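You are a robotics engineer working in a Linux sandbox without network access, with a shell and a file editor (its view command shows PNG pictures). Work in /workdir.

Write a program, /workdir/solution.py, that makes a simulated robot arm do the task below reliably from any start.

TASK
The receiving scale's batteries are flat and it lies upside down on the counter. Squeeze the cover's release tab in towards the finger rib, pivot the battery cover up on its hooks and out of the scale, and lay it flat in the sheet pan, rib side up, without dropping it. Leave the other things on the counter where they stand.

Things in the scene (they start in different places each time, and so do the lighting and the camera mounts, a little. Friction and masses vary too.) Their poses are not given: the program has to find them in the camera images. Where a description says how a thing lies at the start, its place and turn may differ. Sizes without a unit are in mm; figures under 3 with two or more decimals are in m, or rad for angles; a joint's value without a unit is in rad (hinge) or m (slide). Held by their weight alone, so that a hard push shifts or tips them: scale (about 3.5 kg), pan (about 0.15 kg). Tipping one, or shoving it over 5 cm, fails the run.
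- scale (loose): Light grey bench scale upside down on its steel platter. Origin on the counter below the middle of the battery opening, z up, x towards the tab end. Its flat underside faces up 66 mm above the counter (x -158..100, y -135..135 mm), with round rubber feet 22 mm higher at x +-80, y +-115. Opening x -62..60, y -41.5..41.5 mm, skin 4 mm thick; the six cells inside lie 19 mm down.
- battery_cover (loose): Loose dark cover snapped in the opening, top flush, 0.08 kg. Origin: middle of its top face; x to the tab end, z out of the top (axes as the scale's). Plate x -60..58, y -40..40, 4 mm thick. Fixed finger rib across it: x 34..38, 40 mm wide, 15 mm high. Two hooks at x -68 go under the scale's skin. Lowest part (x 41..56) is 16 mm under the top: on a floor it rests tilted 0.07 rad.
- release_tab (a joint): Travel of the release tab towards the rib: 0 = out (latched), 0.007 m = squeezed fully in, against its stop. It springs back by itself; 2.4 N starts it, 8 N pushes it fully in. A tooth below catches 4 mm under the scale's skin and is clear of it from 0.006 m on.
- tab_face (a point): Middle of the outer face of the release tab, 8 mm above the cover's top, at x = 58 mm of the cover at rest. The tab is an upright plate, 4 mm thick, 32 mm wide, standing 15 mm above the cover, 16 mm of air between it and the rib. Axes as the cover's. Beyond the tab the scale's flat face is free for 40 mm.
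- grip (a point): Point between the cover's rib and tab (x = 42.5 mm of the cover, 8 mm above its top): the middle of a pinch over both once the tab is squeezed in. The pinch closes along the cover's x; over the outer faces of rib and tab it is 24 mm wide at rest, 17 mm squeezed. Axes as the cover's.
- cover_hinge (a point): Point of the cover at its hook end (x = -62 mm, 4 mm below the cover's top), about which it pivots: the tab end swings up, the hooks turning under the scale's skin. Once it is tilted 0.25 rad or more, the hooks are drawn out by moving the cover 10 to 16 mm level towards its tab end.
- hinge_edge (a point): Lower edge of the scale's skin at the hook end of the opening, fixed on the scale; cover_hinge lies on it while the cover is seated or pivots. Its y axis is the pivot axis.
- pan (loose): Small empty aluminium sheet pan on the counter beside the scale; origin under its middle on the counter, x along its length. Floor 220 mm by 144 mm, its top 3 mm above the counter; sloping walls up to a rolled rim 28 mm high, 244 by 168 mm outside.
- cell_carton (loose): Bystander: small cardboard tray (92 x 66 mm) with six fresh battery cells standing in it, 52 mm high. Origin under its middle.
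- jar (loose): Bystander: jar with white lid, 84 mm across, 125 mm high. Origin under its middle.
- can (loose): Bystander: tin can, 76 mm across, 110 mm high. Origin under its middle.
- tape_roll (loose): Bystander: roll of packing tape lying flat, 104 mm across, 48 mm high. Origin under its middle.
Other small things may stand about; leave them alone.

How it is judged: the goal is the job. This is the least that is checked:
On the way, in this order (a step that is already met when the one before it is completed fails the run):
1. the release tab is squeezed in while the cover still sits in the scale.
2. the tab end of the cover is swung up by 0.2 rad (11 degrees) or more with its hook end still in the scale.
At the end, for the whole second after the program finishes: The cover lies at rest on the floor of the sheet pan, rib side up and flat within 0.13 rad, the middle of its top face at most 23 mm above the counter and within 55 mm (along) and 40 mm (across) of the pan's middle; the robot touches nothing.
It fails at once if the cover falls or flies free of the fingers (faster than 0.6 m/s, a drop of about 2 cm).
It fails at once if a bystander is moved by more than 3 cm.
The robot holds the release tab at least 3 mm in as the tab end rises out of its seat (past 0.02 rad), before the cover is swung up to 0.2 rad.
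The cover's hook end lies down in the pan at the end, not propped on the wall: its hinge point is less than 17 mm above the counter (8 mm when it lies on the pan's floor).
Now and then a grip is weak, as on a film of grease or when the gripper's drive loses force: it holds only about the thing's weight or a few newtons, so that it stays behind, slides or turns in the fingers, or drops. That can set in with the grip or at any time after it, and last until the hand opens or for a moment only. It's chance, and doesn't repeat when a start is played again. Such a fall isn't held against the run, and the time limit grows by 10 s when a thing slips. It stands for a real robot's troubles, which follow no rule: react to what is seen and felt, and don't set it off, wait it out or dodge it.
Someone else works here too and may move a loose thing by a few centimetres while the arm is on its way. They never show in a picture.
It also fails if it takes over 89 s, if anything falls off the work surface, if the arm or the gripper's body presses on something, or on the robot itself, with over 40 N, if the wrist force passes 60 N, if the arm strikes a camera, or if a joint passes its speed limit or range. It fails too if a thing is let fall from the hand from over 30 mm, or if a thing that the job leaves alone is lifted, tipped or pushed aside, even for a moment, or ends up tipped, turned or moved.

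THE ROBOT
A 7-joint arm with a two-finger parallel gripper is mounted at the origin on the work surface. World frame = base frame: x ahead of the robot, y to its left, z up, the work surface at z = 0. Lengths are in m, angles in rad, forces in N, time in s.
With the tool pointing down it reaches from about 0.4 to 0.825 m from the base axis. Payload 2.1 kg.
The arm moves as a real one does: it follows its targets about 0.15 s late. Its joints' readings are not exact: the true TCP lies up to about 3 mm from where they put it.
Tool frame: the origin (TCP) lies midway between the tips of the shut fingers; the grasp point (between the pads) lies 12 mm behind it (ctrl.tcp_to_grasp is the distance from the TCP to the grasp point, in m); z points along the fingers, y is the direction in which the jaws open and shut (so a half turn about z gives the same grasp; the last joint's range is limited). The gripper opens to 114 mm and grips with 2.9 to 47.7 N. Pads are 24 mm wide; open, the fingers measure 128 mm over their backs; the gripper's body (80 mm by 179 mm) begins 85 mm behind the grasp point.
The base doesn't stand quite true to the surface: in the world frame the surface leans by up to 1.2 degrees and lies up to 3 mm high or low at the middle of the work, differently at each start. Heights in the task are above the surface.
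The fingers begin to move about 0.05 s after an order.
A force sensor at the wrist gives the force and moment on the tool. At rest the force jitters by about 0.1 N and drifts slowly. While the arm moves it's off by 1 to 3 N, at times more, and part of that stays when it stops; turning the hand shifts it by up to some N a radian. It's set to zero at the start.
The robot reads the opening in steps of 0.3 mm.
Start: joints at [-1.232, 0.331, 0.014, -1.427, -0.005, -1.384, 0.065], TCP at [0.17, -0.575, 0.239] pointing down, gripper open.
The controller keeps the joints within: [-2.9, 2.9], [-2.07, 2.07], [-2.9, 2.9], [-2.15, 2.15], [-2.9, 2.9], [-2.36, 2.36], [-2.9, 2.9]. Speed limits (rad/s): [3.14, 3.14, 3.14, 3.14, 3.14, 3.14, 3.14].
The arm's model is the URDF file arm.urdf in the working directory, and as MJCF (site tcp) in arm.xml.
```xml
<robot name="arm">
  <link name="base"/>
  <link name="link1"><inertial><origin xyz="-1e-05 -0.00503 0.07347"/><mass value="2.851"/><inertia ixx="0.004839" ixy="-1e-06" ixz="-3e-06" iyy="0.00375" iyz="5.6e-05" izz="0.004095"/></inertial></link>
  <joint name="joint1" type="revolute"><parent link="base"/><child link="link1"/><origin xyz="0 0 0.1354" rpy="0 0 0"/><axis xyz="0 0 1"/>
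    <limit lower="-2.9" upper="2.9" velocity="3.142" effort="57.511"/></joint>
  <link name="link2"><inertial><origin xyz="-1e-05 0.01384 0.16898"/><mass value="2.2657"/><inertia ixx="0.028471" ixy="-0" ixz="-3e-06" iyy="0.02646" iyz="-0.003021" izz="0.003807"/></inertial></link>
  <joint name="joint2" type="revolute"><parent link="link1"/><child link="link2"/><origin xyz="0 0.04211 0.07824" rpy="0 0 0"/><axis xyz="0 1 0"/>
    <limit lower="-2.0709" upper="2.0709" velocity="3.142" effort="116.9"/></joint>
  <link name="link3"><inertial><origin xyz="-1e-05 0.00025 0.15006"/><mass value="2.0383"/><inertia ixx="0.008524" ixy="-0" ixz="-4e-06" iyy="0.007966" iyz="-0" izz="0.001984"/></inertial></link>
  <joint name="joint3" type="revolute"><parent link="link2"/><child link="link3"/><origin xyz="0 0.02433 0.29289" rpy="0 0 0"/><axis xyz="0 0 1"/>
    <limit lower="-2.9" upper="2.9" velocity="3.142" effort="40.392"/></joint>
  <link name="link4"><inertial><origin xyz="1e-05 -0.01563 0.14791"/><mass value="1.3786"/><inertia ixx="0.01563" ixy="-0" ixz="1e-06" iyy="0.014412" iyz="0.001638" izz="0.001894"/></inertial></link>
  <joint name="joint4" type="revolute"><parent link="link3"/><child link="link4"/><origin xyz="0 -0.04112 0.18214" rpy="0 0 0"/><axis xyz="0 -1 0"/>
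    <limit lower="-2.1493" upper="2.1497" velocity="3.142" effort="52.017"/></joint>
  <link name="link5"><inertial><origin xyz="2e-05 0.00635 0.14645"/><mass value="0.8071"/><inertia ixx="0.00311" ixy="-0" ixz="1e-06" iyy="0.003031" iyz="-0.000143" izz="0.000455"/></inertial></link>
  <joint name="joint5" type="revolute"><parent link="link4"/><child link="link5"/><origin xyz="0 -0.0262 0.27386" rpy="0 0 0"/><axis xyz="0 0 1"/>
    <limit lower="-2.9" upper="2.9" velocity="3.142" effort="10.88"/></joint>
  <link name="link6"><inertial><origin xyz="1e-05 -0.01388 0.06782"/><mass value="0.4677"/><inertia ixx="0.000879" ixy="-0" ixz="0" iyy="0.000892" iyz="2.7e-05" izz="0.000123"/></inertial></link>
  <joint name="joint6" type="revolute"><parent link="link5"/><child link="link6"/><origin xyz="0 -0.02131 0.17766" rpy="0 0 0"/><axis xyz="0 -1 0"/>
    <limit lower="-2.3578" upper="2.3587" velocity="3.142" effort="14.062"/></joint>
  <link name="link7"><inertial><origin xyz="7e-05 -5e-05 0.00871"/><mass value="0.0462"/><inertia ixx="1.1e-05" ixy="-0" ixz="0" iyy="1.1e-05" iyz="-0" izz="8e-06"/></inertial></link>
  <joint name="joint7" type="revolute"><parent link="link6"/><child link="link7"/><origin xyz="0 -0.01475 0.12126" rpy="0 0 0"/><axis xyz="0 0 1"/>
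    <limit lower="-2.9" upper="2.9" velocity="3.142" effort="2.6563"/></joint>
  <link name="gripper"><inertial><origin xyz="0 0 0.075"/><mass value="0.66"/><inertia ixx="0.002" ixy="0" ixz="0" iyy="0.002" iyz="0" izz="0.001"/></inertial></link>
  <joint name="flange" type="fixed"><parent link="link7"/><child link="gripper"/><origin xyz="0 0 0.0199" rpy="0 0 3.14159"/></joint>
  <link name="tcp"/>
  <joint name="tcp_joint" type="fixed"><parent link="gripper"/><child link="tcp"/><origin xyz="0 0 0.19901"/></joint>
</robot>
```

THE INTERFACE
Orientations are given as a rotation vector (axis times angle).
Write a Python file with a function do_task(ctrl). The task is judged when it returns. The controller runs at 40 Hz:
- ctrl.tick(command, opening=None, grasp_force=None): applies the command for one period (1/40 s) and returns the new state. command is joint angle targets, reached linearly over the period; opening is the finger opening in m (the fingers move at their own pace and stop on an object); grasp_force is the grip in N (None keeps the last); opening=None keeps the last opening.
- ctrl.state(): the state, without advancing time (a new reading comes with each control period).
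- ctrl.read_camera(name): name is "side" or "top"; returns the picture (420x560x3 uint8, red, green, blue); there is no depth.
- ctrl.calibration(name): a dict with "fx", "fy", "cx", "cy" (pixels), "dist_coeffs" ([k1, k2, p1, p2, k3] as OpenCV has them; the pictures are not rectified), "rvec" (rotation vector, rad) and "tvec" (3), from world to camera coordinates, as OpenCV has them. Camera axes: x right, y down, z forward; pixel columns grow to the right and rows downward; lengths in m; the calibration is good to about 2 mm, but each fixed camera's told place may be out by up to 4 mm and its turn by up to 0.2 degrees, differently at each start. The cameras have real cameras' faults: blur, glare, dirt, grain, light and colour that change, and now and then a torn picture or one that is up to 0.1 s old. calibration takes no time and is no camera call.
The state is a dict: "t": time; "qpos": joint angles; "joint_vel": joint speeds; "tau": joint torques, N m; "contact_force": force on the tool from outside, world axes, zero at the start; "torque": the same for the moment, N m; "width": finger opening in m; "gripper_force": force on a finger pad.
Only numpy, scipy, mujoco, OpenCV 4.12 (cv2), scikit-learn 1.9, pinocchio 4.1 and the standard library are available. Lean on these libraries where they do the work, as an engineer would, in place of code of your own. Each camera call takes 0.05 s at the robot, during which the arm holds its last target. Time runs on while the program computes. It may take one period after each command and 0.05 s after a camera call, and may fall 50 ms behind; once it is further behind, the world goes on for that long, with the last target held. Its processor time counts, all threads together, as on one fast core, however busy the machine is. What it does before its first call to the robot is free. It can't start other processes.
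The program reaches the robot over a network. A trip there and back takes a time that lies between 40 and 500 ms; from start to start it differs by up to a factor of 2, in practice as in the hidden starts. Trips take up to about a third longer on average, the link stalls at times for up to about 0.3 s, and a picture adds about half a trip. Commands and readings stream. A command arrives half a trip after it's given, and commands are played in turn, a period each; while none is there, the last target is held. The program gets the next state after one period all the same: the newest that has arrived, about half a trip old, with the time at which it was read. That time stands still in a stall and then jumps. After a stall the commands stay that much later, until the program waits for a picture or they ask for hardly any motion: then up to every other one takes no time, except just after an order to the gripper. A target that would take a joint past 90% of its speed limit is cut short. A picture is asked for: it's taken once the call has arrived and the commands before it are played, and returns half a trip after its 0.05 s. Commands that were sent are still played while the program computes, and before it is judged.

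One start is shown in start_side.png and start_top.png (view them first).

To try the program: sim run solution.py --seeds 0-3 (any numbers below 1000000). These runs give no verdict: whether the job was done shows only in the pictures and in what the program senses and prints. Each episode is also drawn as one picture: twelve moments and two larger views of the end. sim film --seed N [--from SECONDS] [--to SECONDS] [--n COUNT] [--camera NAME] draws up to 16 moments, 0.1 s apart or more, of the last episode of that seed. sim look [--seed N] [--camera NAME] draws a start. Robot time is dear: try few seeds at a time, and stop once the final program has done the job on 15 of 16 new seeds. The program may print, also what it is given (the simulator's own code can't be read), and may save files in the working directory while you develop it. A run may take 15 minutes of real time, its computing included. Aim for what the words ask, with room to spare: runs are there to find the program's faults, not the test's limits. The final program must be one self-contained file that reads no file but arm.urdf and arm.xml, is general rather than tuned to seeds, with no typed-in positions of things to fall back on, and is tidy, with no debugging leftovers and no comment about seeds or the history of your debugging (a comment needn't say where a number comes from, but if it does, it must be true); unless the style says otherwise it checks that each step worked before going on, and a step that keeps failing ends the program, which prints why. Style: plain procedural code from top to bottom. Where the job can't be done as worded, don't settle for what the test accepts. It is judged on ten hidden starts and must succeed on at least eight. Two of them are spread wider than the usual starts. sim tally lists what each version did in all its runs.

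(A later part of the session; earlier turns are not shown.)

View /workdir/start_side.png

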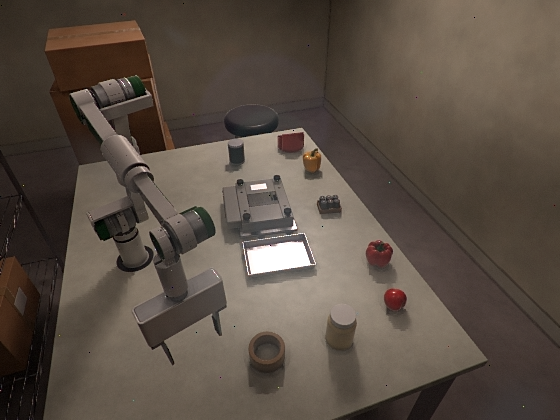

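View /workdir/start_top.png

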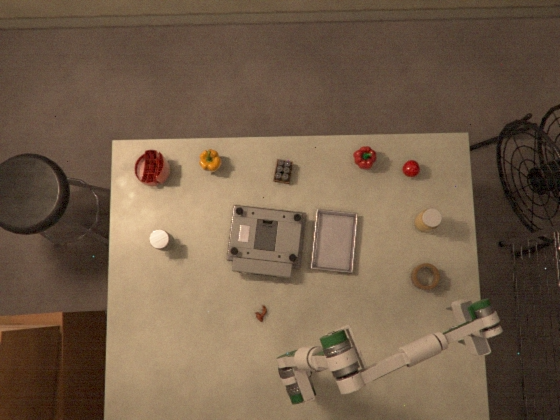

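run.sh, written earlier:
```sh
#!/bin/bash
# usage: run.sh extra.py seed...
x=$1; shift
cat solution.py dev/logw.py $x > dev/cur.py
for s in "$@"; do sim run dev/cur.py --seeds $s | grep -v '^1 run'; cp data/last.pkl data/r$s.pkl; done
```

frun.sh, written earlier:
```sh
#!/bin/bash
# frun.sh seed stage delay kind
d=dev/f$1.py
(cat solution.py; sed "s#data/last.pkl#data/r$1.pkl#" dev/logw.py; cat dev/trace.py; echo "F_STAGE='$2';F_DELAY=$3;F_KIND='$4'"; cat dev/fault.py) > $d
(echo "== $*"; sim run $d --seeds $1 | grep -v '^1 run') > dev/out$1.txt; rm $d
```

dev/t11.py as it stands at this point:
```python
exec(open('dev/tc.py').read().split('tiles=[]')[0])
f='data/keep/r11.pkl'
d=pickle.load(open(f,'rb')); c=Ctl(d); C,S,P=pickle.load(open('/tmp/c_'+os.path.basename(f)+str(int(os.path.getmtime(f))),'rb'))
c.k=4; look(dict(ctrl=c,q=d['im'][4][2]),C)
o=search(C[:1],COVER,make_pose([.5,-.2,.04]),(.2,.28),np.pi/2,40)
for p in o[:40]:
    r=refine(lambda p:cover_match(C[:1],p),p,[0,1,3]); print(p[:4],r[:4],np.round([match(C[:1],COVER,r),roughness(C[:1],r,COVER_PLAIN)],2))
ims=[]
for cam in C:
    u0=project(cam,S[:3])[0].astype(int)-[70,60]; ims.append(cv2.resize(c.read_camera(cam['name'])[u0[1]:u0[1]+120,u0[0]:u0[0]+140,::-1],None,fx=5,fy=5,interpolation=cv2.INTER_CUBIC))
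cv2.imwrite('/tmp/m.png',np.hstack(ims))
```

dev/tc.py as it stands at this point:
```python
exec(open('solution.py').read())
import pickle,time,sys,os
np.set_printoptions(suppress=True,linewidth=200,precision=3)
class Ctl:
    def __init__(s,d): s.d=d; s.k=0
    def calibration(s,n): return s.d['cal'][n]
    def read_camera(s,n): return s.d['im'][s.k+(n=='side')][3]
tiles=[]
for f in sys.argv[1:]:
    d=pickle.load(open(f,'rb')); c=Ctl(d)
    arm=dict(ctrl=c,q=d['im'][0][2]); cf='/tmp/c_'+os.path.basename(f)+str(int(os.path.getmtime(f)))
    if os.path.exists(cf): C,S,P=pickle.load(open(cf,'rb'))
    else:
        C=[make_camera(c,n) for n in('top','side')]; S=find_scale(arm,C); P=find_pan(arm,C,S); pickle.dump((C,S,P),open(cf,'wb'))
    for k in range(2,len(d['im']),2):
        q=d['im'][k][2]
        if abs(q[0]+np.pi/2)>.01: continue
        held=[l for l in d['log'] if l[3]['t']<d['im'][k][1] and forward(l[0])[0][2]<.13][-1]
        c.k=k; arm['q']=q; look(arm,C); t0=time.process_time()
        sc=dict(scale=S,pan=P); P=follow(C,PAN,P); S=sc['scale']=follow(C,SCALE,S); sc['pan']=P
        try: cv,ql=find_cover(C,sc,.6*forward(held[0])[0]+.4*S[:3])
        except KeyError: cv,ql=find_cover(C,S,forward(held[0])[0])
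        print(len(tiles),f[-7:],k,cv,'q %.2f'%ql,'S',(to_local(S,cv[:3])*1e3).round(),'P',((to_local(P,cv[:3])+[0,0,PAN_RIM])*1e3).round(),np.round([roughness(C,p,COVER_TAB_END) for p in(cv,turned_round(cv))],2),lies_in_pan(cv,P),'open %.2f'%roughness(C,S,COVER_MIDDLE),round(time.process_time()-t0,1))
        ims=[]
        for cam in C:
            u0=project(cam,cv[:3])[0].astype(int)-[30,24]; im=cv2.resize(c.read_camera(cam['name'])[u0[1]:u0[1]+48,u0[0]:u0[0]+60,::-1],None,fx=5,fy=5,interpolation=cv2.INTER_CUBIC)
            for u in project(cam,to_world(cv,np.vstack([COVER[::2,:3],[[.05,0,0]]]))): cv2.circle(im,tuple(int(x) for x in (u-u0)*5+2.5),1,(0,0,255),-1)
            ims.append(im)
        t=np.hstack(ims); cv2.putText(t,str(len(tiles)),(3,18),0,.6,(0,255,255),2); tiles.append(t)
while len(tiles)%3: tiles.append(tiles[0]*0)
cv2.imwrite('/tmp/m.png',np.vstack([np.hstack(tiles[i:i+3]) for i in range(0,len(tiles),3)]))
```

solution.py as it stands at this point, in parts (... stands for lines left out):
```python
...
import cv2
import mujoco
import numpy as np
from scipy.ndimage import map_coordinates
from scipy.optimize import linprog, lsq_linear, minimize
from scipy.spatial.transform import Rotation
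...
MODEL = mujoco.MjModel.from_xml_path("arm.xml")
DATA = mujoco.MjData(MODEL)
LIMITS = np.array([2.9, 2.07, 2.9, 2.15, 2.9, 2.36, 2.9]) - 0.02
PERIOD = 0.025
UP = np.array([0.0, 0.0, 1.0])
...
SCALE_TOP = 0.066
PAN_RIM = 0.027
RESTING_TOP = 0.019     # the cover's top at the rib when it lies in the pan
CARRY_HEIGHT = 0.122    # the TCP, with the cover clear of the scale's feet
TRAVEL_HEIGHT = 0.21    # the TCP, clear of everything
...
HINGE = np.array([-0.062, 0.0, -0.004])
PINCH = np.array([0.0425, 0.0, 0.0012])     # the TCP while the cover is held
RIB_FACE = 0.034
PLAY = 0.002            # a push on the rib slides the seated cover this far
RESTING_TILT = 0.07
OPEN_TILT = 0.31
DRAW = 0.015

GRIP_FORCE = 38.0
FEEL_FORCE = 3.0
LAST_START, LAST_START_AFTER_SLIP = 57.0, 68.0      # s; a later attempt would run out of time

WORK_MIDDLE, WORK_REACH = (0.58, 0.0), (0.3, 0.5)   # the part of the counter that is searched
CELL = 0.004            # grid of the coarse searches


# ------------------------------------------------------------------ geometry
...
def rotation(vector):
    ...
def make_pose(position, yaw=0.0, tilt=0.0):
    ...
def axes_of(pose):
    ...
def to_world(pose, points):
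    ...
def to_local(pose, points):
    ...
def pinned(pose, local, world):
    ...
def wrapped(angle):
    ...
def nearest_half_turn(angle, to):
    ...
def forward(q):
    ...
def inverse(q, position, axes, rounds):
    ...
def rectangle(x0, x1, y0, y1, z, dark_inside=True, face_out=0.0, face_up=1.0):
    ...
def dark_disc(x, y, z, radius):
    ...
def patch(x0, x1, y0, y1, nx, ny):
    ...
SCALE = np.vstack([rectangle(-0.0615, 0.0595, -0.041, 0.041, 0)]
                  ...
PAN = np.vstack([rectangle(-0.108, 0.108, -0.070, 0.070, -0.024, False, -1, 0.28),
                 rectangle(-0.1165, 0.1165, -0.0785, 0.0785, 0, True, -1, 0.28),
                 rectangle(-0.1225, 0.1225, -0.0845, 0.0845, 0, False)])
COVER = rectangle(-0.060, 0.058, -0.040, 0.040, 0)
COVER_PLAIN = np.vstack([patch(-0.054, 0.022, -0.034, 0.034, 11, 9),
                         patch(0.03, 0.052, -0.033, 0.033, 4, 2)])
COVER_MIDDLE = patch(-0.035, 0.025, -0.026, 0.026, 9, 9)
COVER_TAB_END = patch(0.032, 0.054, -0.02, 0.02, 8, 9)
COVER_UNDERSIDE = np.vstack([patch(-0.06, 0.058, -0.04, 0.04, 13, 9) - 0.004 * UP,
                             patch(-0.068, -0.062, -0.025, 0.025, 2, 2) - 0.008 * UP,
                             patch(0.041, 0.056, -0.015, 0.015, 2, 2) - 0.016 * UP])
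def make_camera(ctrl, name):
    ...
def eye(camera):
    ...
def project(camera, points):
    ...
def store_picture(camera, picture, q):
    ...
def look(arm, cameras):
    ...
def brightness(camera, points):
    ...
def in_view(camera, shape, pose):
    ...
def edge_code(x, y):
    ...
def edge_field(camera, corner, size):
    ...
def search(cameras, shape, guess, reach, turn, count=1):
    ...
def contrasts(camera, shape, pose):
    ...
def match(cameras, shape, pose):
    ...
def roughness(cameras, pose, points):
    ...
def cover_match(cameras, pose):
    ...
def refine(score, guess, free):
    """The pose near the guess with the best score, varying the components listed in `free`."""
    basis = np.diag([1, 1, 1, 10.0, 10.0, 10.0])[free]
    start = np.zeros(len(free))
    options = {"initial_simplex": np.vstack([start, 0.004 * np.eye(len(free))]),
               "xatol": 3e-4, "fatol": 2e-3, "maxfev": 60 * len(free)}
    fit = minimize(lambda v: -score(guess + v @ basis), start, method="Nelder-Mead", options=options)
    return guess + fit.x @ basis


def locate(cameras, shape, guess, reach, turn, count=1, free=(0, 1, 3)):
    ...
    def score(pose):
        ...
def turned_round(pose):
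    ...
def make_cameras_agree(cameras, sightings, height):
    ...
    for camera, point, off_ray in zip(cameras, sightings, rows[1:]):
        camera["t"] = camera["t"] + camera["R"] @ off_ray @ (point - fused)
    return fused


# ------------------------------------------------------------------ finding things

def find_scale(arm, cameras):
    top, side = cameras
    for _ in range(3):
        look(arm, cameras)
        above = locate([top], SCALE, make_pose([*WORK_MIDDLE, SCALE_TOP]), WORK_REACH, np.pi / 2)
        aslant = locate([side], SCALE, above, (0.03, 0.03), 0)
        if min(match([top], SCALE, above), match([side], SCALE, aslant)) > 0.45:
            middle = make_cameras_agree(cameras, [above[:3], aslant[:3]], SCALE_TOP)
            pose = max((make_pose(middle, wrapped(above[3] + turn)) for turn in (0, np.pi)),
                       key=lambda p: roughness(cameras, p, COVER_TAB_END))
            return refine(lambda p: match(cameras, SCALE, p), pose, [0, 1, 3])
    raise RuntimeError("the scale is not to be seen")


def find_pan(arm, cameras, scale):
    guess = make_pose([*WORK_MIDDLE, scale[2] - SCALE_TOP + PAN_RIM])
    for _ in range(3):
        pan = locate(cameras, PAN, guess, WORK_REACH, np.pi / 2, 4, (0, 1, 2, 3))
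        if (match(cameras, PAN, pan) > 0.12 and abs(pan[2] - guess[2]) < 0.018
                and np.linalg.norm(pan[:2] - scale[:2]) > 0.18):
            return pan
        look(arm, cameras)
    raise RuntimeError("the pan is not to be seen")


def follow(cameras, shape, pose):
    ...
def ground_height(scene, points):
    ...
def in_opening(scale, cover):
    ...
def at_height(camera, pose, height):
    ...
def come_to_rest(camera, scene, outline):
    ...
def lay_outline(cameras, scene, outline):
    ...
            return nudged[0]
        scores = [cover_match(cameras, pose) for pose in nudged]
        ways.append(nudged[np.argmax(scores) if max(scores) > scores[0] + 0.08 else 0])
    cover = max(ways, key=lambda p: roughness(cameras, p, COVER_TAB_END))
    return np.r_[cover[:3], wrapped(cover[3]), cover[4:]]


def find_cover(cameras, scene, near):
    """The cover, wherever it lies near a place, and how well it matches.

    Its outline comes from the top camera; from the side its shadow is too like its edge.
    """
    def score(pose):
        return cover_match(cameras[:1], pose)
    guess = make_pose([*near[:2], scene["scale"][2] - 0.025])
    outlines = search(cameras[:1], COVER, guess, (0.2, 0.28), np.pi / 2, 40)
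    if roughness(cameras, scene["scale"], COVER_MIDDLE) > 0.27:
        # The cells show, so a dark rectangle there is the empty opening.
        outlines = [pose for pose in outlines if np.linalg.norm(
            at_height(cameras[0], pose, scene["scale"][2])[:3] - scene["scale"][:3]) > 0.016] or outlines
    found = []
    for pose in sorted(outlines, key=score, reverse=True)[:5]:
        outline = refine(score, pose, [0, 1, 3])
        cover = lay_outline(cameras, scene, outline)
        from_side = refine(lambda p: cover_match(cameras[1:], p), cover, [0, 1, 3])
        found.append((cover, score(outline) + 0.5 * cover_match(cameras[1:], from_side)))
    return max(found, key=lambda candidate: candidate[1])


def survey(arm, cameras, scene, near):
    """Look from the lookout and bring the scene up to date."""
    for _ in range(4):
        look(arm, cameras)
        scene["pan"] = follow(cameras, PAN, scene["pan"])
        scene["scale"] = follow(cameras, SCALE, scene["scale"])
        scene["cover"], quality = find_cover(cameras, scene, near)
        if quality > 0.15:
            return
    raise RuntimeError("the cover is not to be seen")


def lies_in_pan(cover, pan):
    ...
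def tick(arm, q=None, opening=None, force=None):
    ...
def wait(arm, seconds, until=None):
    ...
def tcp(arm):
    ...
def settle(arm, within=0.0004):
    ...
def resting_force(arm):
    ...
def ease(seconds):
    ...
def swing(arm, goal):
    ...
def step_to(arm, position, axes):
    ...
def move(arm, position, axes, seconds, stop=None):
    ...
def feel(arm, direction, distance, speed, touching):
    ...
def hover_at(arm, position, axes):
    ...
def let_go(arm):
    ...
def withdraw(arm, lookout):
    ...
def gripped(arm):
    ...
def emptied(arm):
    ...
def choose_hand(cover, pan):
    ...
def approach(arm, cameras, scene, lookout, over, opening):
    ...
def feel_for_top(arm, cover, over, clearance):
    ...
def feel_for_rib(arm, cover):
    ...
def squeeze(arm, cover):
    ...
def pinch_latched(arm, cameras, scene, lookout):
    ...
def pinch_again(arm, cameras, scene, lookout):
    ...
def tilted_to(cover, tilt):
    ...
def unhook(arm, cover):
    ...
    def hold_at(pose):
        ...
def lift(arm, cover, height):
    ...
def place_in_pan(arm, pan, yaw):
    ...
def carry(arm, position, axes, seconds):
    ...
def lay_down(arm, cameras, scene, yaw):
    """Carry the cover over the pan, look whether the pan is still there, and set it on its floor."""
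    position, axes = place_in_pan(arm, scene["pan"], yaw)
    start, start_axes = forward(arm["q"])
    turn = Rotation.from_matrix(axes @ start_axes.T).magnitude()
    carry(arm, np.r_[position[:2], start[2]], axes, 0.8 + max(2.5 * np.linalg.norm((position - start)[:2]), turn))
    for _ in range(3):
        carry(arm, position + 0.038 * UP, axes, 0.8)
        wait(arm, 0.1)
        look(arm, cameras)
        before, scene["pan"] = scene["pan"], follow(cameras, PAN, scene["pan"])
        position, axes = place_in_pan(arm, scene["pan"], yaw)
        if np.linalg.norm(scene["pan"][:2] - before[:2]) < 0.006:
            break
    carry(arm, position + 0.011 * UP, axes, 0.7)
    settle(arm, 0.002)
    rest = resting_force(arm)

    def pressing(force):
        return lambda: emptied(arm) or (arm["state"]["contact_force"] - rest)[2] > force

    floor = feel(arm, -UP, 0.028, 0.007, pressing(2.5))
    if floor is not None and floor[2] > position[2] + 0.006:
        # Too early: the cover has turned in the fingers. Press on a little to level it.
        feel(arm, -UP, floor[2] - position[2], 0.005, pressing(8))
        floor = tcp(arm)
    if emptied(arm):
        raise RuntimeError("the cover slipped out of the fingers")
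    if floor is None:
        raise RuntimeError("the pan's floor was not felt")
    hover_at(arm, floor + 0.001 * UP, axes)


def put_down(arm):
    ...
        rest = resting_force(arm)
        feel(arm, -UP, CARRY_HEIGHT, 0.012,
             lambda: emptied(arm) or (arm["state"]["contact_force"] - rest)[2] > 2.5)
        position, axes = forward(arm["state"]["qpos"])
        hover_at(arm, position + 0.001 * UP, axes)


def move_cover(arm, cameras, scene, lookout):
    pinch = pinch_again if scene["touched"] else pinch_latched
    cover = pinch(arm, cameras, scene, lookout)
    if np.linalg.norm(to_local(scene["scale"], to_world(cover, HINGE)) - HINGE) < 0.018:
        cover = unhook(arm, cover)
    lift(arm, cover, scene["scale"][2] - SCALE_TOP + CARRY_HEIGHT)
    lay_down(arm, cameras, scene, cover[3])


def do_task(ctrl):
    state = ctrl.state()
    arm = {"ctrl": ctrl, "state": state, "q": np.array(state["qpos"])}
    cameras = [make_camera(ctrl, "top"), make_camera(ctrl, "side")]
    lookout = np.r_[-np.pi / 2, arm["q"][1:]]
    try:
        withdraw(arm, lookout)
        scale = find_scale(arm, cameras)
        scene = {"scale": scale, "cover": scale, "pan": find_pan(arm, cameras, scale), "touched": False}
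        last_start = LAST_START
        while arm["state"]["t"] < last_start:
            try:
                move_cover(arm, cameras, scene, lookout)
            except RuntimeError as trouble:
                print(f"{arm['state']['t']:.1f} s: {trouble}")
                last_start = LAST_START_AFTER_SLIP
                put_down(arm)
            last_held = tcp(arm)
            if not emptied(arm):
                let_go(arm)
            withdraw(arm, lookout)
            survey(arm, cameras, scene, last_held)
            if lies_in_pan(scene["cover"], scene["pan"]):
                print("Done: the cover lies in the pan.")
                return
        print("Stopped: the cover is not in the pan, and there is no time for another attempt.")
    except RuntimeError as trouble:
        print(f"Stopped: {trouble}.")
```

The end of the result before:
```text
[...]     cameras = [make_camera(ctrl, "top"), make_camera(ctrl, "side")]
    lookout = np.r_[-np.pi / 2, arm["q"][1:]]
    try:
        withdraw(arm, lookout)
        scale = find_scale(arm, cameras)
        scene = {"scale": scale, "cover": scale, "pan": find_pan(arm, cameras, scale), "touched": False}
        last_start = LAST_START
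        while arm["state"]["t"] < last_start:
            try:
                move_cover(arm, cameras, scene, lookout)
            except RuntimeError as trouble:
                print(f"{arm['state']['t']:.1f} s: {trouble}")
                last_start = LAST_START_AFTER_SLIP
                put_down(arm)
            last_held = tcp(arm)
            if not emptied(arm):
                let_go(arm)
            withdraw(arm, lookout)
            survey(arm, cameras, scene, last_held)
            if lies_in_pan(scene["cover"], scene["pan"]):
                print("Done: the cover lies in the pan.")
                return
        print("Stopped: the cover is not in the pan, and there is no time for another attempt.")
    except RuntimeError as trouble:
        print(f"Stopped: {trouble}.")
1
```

```bash
cd /workdir; python - <<'E'
s=open('solution.py').read()
def rep(a,b):
    global s
    assert s.count(a)==1,a
    s=s.replace(a,b)
def repf(start,end,b):
    global s
    i=s.index(start); j=s.index(end,i) if end else len(s); s=s[:i]+b+s[j:]
repf("def find_scale(","def find_pan(",'''def find_scale(arm, cameras):
    top, side = cameras
    for _ in range(3):
        look(arm, cameras)
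        above = locate([top], SCALE, make_pose([*WORK_MIDDLE, SCALE_TOP]), WORK_REACH, np.pi / 2)
        aslant = locate([side], SCALE, above, (0.03, 0.03), 0)
        # A second pair of pictures must show the same, as one may have been torn.
        look(arm, cameras)
        drift = [locate([camera], SCALE, pose, (0.03, 0.03), 0)[:2] - pose[:2]
                 for camera, pose in ((top, above), (side, aslant))]
        if min(match([top], SCALE, above), match([side], SCALE, aslant)) > 0.4 and np.abs(drift).max() < 0.003:
            middle = make_cameras_agree(cameras, [above[:3], aslant[:3]], SCALE_TOP)
            pose = max((make_pose(middle, wrapped(above[3] + turn)) for turn in (0, np.pi)),
                       key=lambda p: roughness(cameras, p, COVER_TAB_END))
            return refine(lambda p: match(cameras, SCALE, p), pose, [0, 1, 3])
    raise RuntimeError("the scale is not to be seen")


''')
rep('''        if min(match([top], SCALE, above), match([side], SCALE, aslant)) > 0.4 and np.abs(drift).max() < 0.003:
''','''        quality = min(match([top], SCALE, above), match([side], SCALE, aslant))
        if quality > 0.4 and np.abs(drift).max() < 0.003:
''')
rep('''    top, side = cameras
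    for _ in range(3):''','''    top, side = cameras
    for _ in range(5):''')
rep("def find_cover(cameras, scene, near):","def find_cover(cameras, scene, near, reach):")
rep("wherever it lies near a place,","however it lies within reach of a place,")
rep("guess, (0.2, 0.28), np.pi / 2, 40)","guess, reach, np.pi / 2, 40)")
rep("def survey(arm, cameras, scene, near):","def survey(arm, cameras, scene, near, reach):")
rep("find_cover(cameras, scene, near)\n","find_cover(cameras, scene, near, reach)\n")
rep("= 57.0, 68.0 ","= 54.0, 66.0 ")
rep("np.diag([1, 1, 1, 10.0, 10.0, 10.0])[free]","np.diag([1, 1, 1, 10.0, 0, 0])[free]")
rep('''varying the components listed in `free`."""''','''varying those of x, y, z, yaw listed in `free`."""''')
rep('''    carry(arm, np.r_[position[:2], start[2]], axes, 0.8 + max(2.5 * np.linalg.norm((position - start)[:2]), turn))
''','''    seconds = 0.8 + max(2.5 * np.linalg.norm((position - start)[:2]), turn)
    carry(arm, np.r_[position[:2], start[2]], axes, seconds)
''')
repf('''            try:
                move_cover''','''        print("Stopped: the cover is not''','''            try:
                move_cover(arm, cameras, scene, lookout)
                laid = True
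            except RuntimeError as trouble:
                print(f"{arm['state']['t']:.1f} s: {trouble}")
                laid, last_start = False, LAST_START_AFTER_SLIP
                put_down(arm)
            last_held = tcp(arm)
            if not emptied(arm):
                let_go(arm)
            withdraw(arm, lookout)
            survey(arm, cameras, scene, last_held, (0.09, 0.09) if laid else (0.2, 0.28))
            if lies_in_pan(scene["cover"], scene["pan"]):
                print("Done: the cover is laid in the pan." if laid else
                      "Done: the cover has slipped into the pan; which side is up was not checked.")
                return
''')
open('solution.py','w').write(s)
E
time (for r in 100-103 104-107 108-111 112-115; do sim run solution.py --seeds $r > dev/o_$r.txt & done; wait); cat dev/o_1*.txt
```

```text
seed 100: ran (36.03 s, 1.82 s of it while the program computed)
  peaks (forces smoothed over 0.04 s; joint_speed as a share of its limit): {'wrist_N': 8.77, 'joint_speed': 0.46}
  printed:
    Done: the cover is laid in the pan.
seed 101: ran (39.11 s, 4.9 s of it while the program computed)
  peaks (forces smoothed over 0.04 s; joint_speed as a share of its limit): {'wrist_N': 7.5, 'joint_speed': 0.45}
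  printed:
    Done: the cover is laid in the pan.
seed 102: ran (35.11 s, 1.81 s of it while the program computed)
  peaks (forces smoothed over 0.04 s; joint_speed as a share of its limit): {'wrist_N': 8.12, 'joint_speed': 0.44}; upsets: ['pan was moved 26 mm at 20.7 s']
  printed:
    Done: the cover is laid in the pan.
seed 103: ran (36.49 s, 1.41 s of it while the program computed)
  peaks (forces smoothed over 0.04 s; joint_speed as a share of its limit): {'wrist_N': 11.39, 'joint_speed': 0.44}; upsets: ['pan was moved 18 mm at 4.6 s']
  printed:
    Done: the cover is laid in the pan.
seed 100 drawn, picture: /workdir/pics/film_50_100.png
seed 101 drawn, picture: /workdir/pics/film_50_101.png
seed 102 drawn, picture: /workdir/pics/film_50_102.png
seed 103 drawn, picture: /workdir/pics/film_50_103.png
4 run
seed 104: ran (34.09 s, 1.54 s of it while the program computed)
  peaks (forces smoothed over 0.04 s; joint_speed as a share of its limit): {'wrist_N': 6.63, 'joint_speed': 0.45}
  printed:
    Done: the cover is laid in the pan.
seed 105: refused: the simulator gave no answer (it ran too long, or crashed on this scene)
seed 106: ran (38.52 s, 4.28 s of it while the program computed)
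  peaks (forces smoothed over 0.04 s; joint_speed as a share of its limit): {'wrist_N': 7.89, 'joint_speed': 0.46}
  printed:
    Done: the cover is laid in the pan.
seed 107: ran (34.79 s, 1.32 s of it while the program computed)
  peaks (forces smoothed over 0.04 s; joint_speed as a share of its limit): {'wrist_N': 9.76, 'joint_speed': 0.44}
  printed:
    Done: the cover is laid in the pan.
seed 104 drawn, picture: /workdir/pics/film_54_104.png
seed 106 drawn, picture: /workdir/pics/film_54_106.png
seed 107 drawn, picture: /workdir/pics/film_54_107.png
4 run
seed 108: ran (37.98 s, 1.99 s of it while the program computed)
  peaks (forces smoothed over 0.04 s; joint_speed as a share of its limit): {'wrist_N': 8.33, 'joint_speed': 0.45}; upsets: ['pan was moved 27 mm at 22.0 s']
  printed:
    Done: the cover is laid in the pan.
seed 109: ran (34.77 s, 1.88 s of it while the program computed)
  peaks (forces smoothed over 0.04 s; joint_speed as a share of its limit): {'wrist_N': 12.76, 'joint_speed': 0.45}
  printed:
    Done: the cover is laid in the pan.
seed 110: ran (35.45 s, 2.06 s of it while the program computed)
  peaks (forces smoothed over 0.04 s; joint_speed as a share of its limit): {'wrist_N': 7.55, 'joint_speed': 0.47}
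  printed:
    Done: the cover is laid in the pan.
seed 111: ran (38.84 s, 2.98 s of it while the program computed)
  peaks (forces smoothed over 0.04 s; joint_speed as a share of its limit): {'wrist_N': 10.8, 'joint_speed': 0.45}
  printed:
    Stopped: the cover is not to be seen.
seed 108 drawn, picture: /workdir/pics/film_55_108.png
seed 109 drawn, picture: /workdir/pics/film_55_109.png
seed 110 drawn, picture: /workdir/pics/film_55_110.png
seed 111 drawn, picture: /workdir/pics/film_55_111.png
4 run
seed 112: ran (35.2 s, 1.67 s of it while the program computed)
  peaks (forces smoothed over 0.04 s; joint_speed as a share of its limit): {'wrist_N': 8.5, 'joint_speed': 0.47}
  printed:
    Done: the cover is laid in the pan.
seed 113: ran (36.96 s, 1.87 s of it while the program computed)
  peaks (forces smoothed over 0.04 s; joint_speed as a share of its limit): {'wrist_N': 11.29, 'joint_speed': 0.47}
  printed:
    Done: the cover is laid in the pan.
seed 114: ran (35.93 s, 2.01 s of it while the program computed)
  peaks (forces smoothed over 0.04 s; joint_speed as a share of its limit): {'wrist_N': 11.96, 'joint_speed': 0.45}
  printed:
    Done: the cover is laid in the pan.
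seed 115: ran (35.82 s, 1.75 s of it while the program computed)
  peaks (forces smoothed over 0.04 s; joint_speed as a share of its limit): {'wrist_N': 8.69, 'joint_speed': 0.46}
  printed:
    Done: the cover is laid in the pan.
seed 112 drawn, picture: /workdir/pics/film_48_112.png
seed 113 drawn, picture: /workdir/pics/film_48_113.png
seed 114 drawn, picture: /workdir/pics/film_48_114.png
seed 115 drawn, picture: /workdir/pics/film_48_115.png
4 run

real	5m10.031s
user	0m0.133s
sys	0m0.065s
```

```bash
cd /workdir; cat > dev/ends.py <<'E'
import cv2,sys,numpy as np
T=[]
for f in sys.argv[1:]:
    i=cv2.imread(f)[675:]; t=np.hstack([i[160:340,150:460],i[150:330,770:1030]]); cv2.putText(t,f.split('_')[-1][:-4],(3,18),0,.6,(0,255,255),2); T.append(t)
while len(T)%3: T.append(T[0]*0)
cv2.imwrite('/tmp/m.png',np.vstack([np.hstack(T[i:i+3]) for i in range(0,len(T),3)]))
E
python dev/ends.py $(ls pics/film_*_1[01][0-9].png | sort -t_ -k3); time (for s in 105 111 101; do dev/frun.sh $s survey 999 none & done; wait); cat dev/out{105,111,101}.txt
```

View /tmp/m.png

```text
== 105 survey 999 none
seed 105: ran (36.74 s, 2.14 s of it while the program computed)
  peaks (forces smoothed over 0.04 s; joint_speed as a share of its limit): {'wrist_N': 8.35, 'joint_speed': 0.46}; upsets: ['pan was moved 29 mm at 21.0 s']
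  printed:
      find_scale 0.9 [ 0.544 -0.139  0.064  0.001]
      find_pan 0.9 [0.48  0.245 0.024 0.017]
      feel_for_top 10.1 6.1
      feel_for_rib 12.5 ('corr mm', array([-3.1, -0. ,  0. ]))
      squeeze 14.4 (array([ 0.7, -0.2, -0.1]), 0.016499999999999997)
      unhook 18.1 
      lay_down 29.7 (array([0.498, 0.264, 0.03 , 0.012]), np.float64(0.0221))
      survey 34.0 (np.False_, 'cover', array([ 0.499,  0.265,  0.019,  0.022,  0.074, -0.003]), 'in pan', array([0.001, 0.   , 0.016]), np.float32(0.35))
    Done: the cover is laid in the pan.
seed 105 drawn, picture: /workdir/pics/film_58_105.png
== 111 survey 999 none
seed 111: ran (39.67 s, 3.7 s of it while the program computed)
  peaks (forces smoothed over 0.04 s; joint_speed as a share of its limit): {'wrist_N': 10.14, 'joint_speed': 0.45}
  printed:
      find_scale 0.9 [ 0.417 -0.358  0.07   0.188]
      find_pan 0.9 [0.462 0.155 0.027 0.189]
      feel_for_top 10.1 2.4
      feel_for_rib 12.6 ('corr mm', array([-0.8,  0. ,  0. ]))
      squeeze 14.7 (array([-1.3, -0.6, -0.2]), 0.016499999999999997)
      unhook 18.4 
      lay_down 28.8 (array([0.461, 0.155, 0.03 , 0.189]), np.float64(0.0206))
    Stopped: the cover is not to be seen.
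seed 111 drawn, picture: /workdir/pics/film_56_111.png
== 101 survey 999 none
seed 101: ran (36.74 s, 2.52 s of it while the program computed)
  peaks (forces smoothed over 0.04 s; joint_speed as a share of its limit): {'wrist_N': 7.02, 'joint_speed': 0.45}
  printed:
      find_scale 0.9 [0.469 0.253 0.063 0.115]
      find_pan 0.9 [ 0.665 -0.188  0.031 -0.049]
      feel_for_top 11.7 -0.8
      feel_for_rib 14.2 ('corr mm', array([2., 0., 0.]))
      squeeze 15.8 (array([-1. ,  0.1, -0. ]), 0.016499999999999997)
      unhook 19.6 
      lay_down 29.8 (array([ 0.667, -0.188,  0.03 , -0.049]), np.float64(0.0227))
      survey 33.9 (np.False_, 'cover', array([ 0.671, -0.184,  0.019, -0.041,  0.079, -0.012]), 'in pan', array([0.004, 0.004, 0.016]), np.float32(0.37))
    Done: the cover is laid in the pan.
seed 101 drawn, picture: /workdir/pics/film_57_101.png

real	1m20.347s
user	0m0.172s
sys	0m0.062s
```

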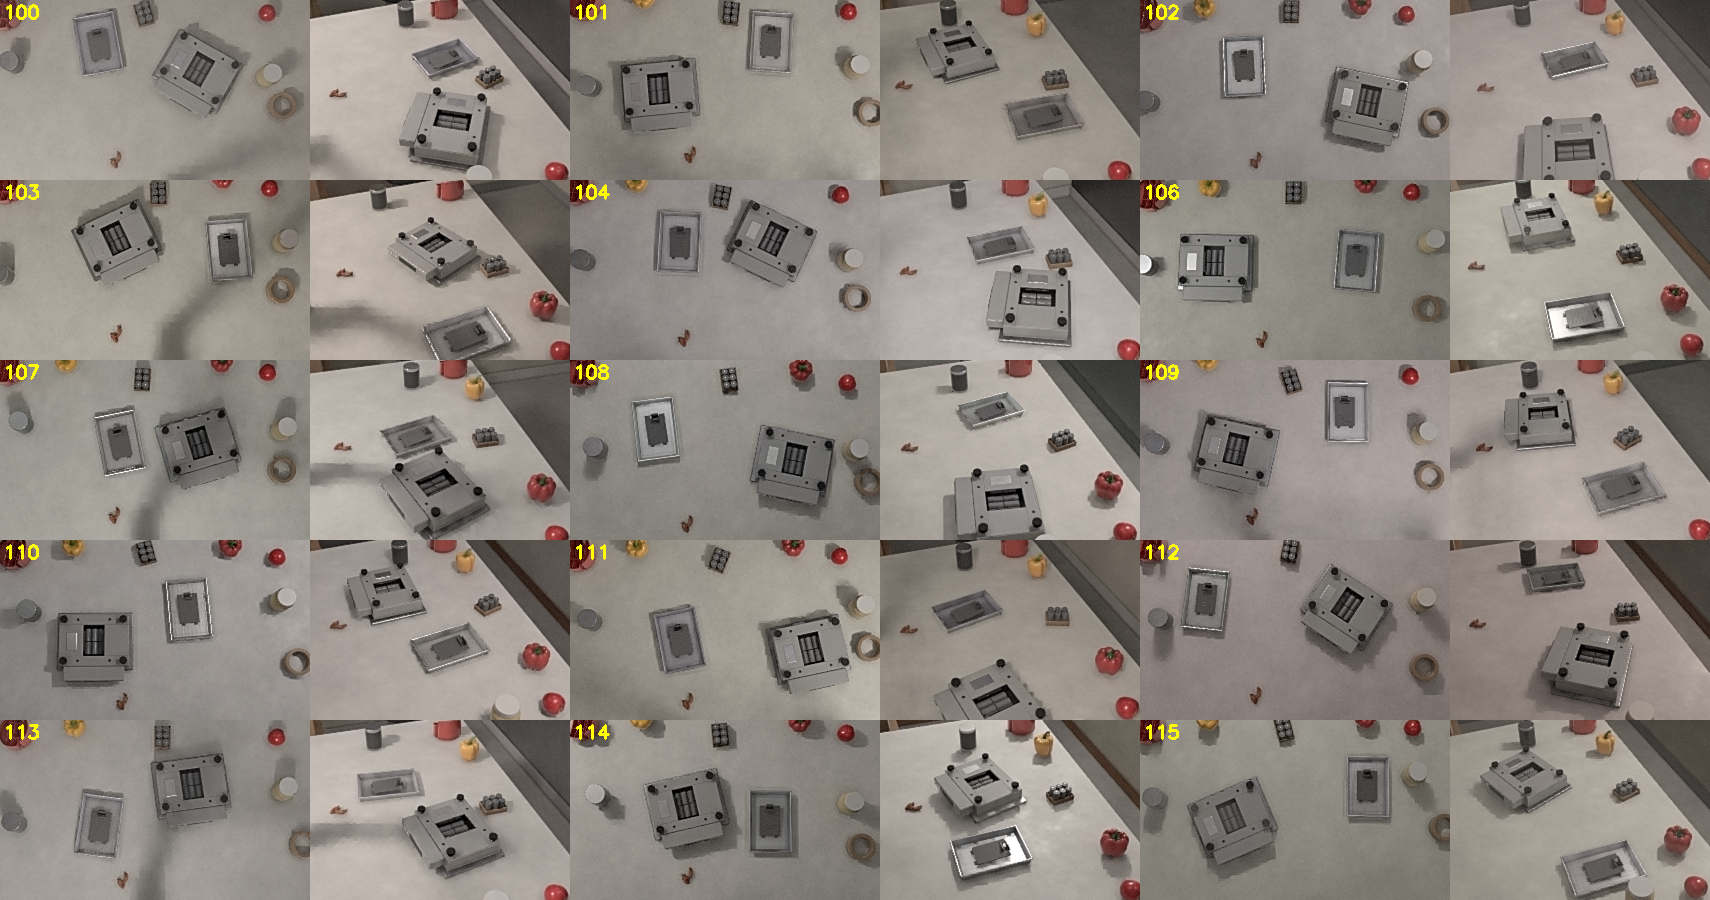

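```bash
cd /workdir; cp data/r{111,101,105}.pkl data/keep/; sed -i 's/.6\*forward(held\[0\])\[0\]+.4\*S\[:3\])/forward(held[0])[0],(.2,.28))/; s/round(time.process_time()-t0,1))/np.round([[match([x],COVER,cv),roughness([x],cv,COVER_PLAIN)] for x in C],2).ravel())/' dev/tc.py; python dev/tc.py data/keep/r{111,101,105}.pkl; free -g | head -2
```

View /tmp/m.png

```text
               total        used        free      shared  buff/cache   available
Mem:               7           0           6           0           0           7
Traceback (most recent call last):
  File "/workdir/dev/tc.py", line 18, in <module>
    held=[l for l in d['log'] if l[3]['t']<d['im'][k][1] and forward(l[0])[0][2]<.13][-1]
         ~~~~~~~~~~~~~~~~~~~~~~~~~~~~~~~~~~~~~~~~~~~~~~~~~~~~~~~~~~~~~~~~~~~~~~~~~~~~^^^^
IndexError: list index out of range
```

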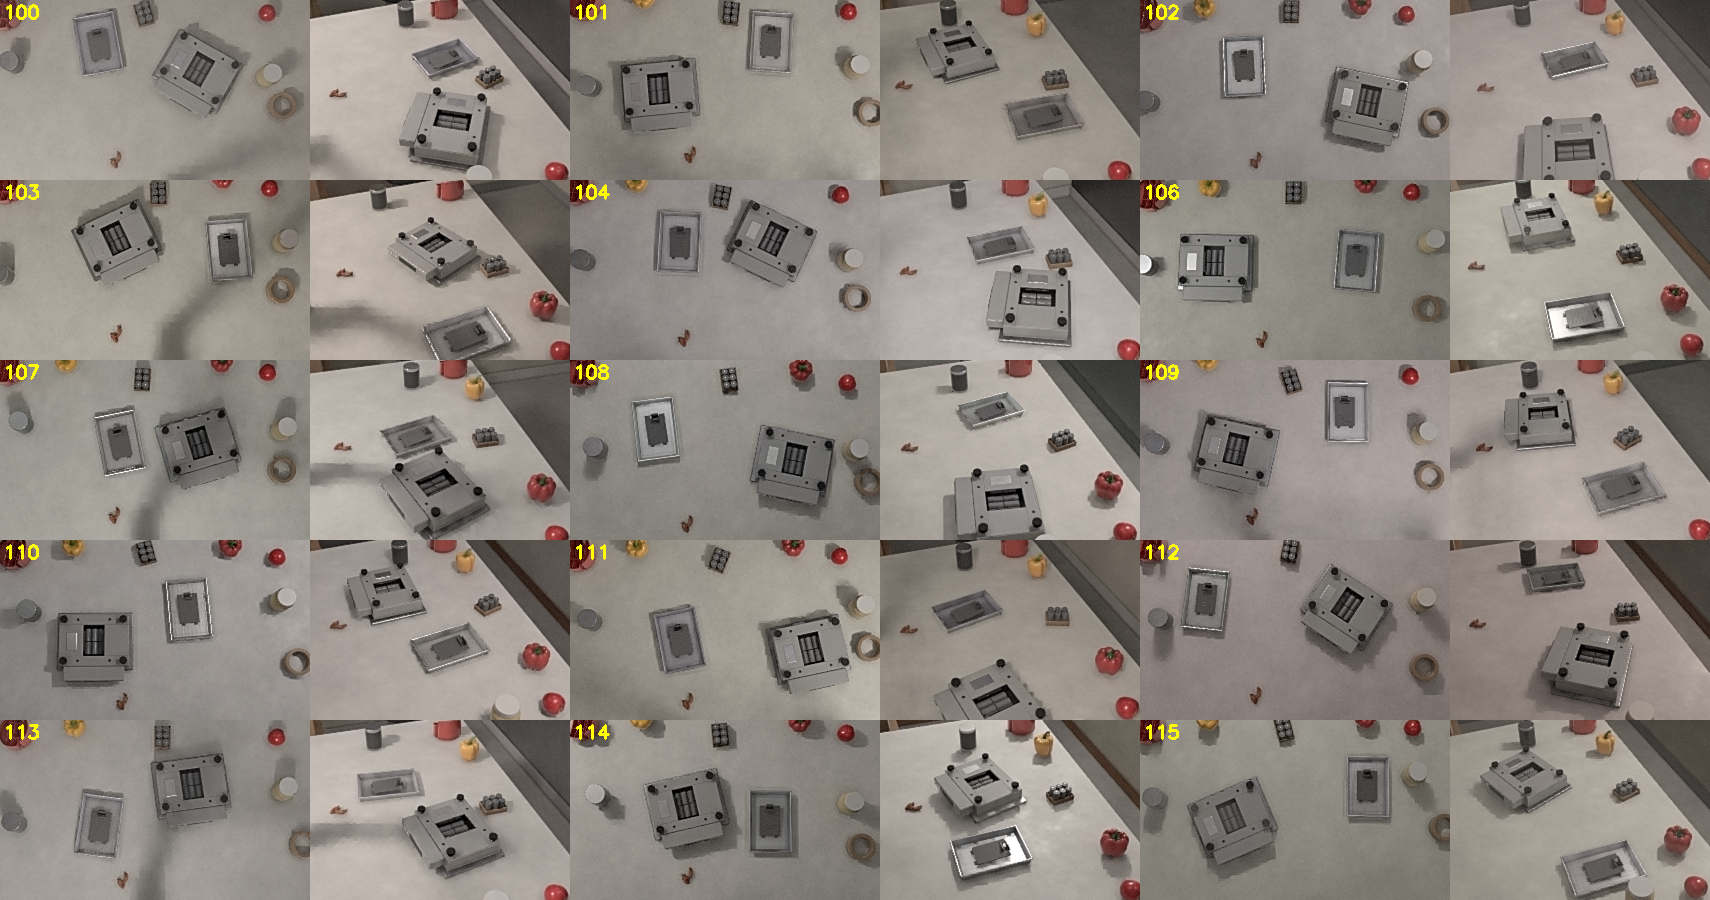

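```bash
cd /workdir; sed -i "s/>.01: continue/>.01 or d['im'][k][1]<12: continue/" dev/tc.py; python dev/tc.py data/keep/r{111,101,105}.pkl
```

View /tmp/m.png

```text
0 111.pkl 8 [ 0.466  0.157  0.016  0.235  0.071 -0.007] q 0.03 S [145. 497. -54.] P [ 5.  1. 16.] [0.49 0.07] True open 0.57 [0.38 0.23 0.32 0.1 ]
1 111.pkl 10 [ 0.467  0.157  0.016  0.225  0.071 -0.007] q 0.05 S [146. 496. -54.] P [ 5.  1. 16.] [0.5  0.06] True open 0.57 [0.37 0.22 0.33 0.1 ]
2 111.pkl 12 [ 0.467  0.157  0.016  0.229  0.071 -0.007] q 0.05 S [145. 496. -54.] P [ 5.  0. 16.] [0.49 0.07] True open 0.57 [0.37 0.22 0.33 0.09]
3 111.pkl 14 [ 0.467  0.157  0.016  0.227  0.071 -0.007] q 0.04 S [146. 497. -54.] P [ 5.  1. 16.] [0.5  0.07] True open 0.57 [0.38 0.24 0.32 0.1 ]
4 101.pkl 8 [ 0.669 -0.184  0.02  -0.039  0.079 -0.012] q 0.68 S [ 147. -458.  -44.] P [ 3.  4. 16.] [0.39 0.05] True open 0.65 [0.69 0.05 0.37 0.11]
5 105.pkl 10 [ 0.502  0.265  0.013  0.022  0.074 -0.003] q 0.69 S [-41. 404. -51.] P [ 1.  1. 16.] [0.34 0.04] True open 0.47 [0.76 0.06 0.23 0.08]
```

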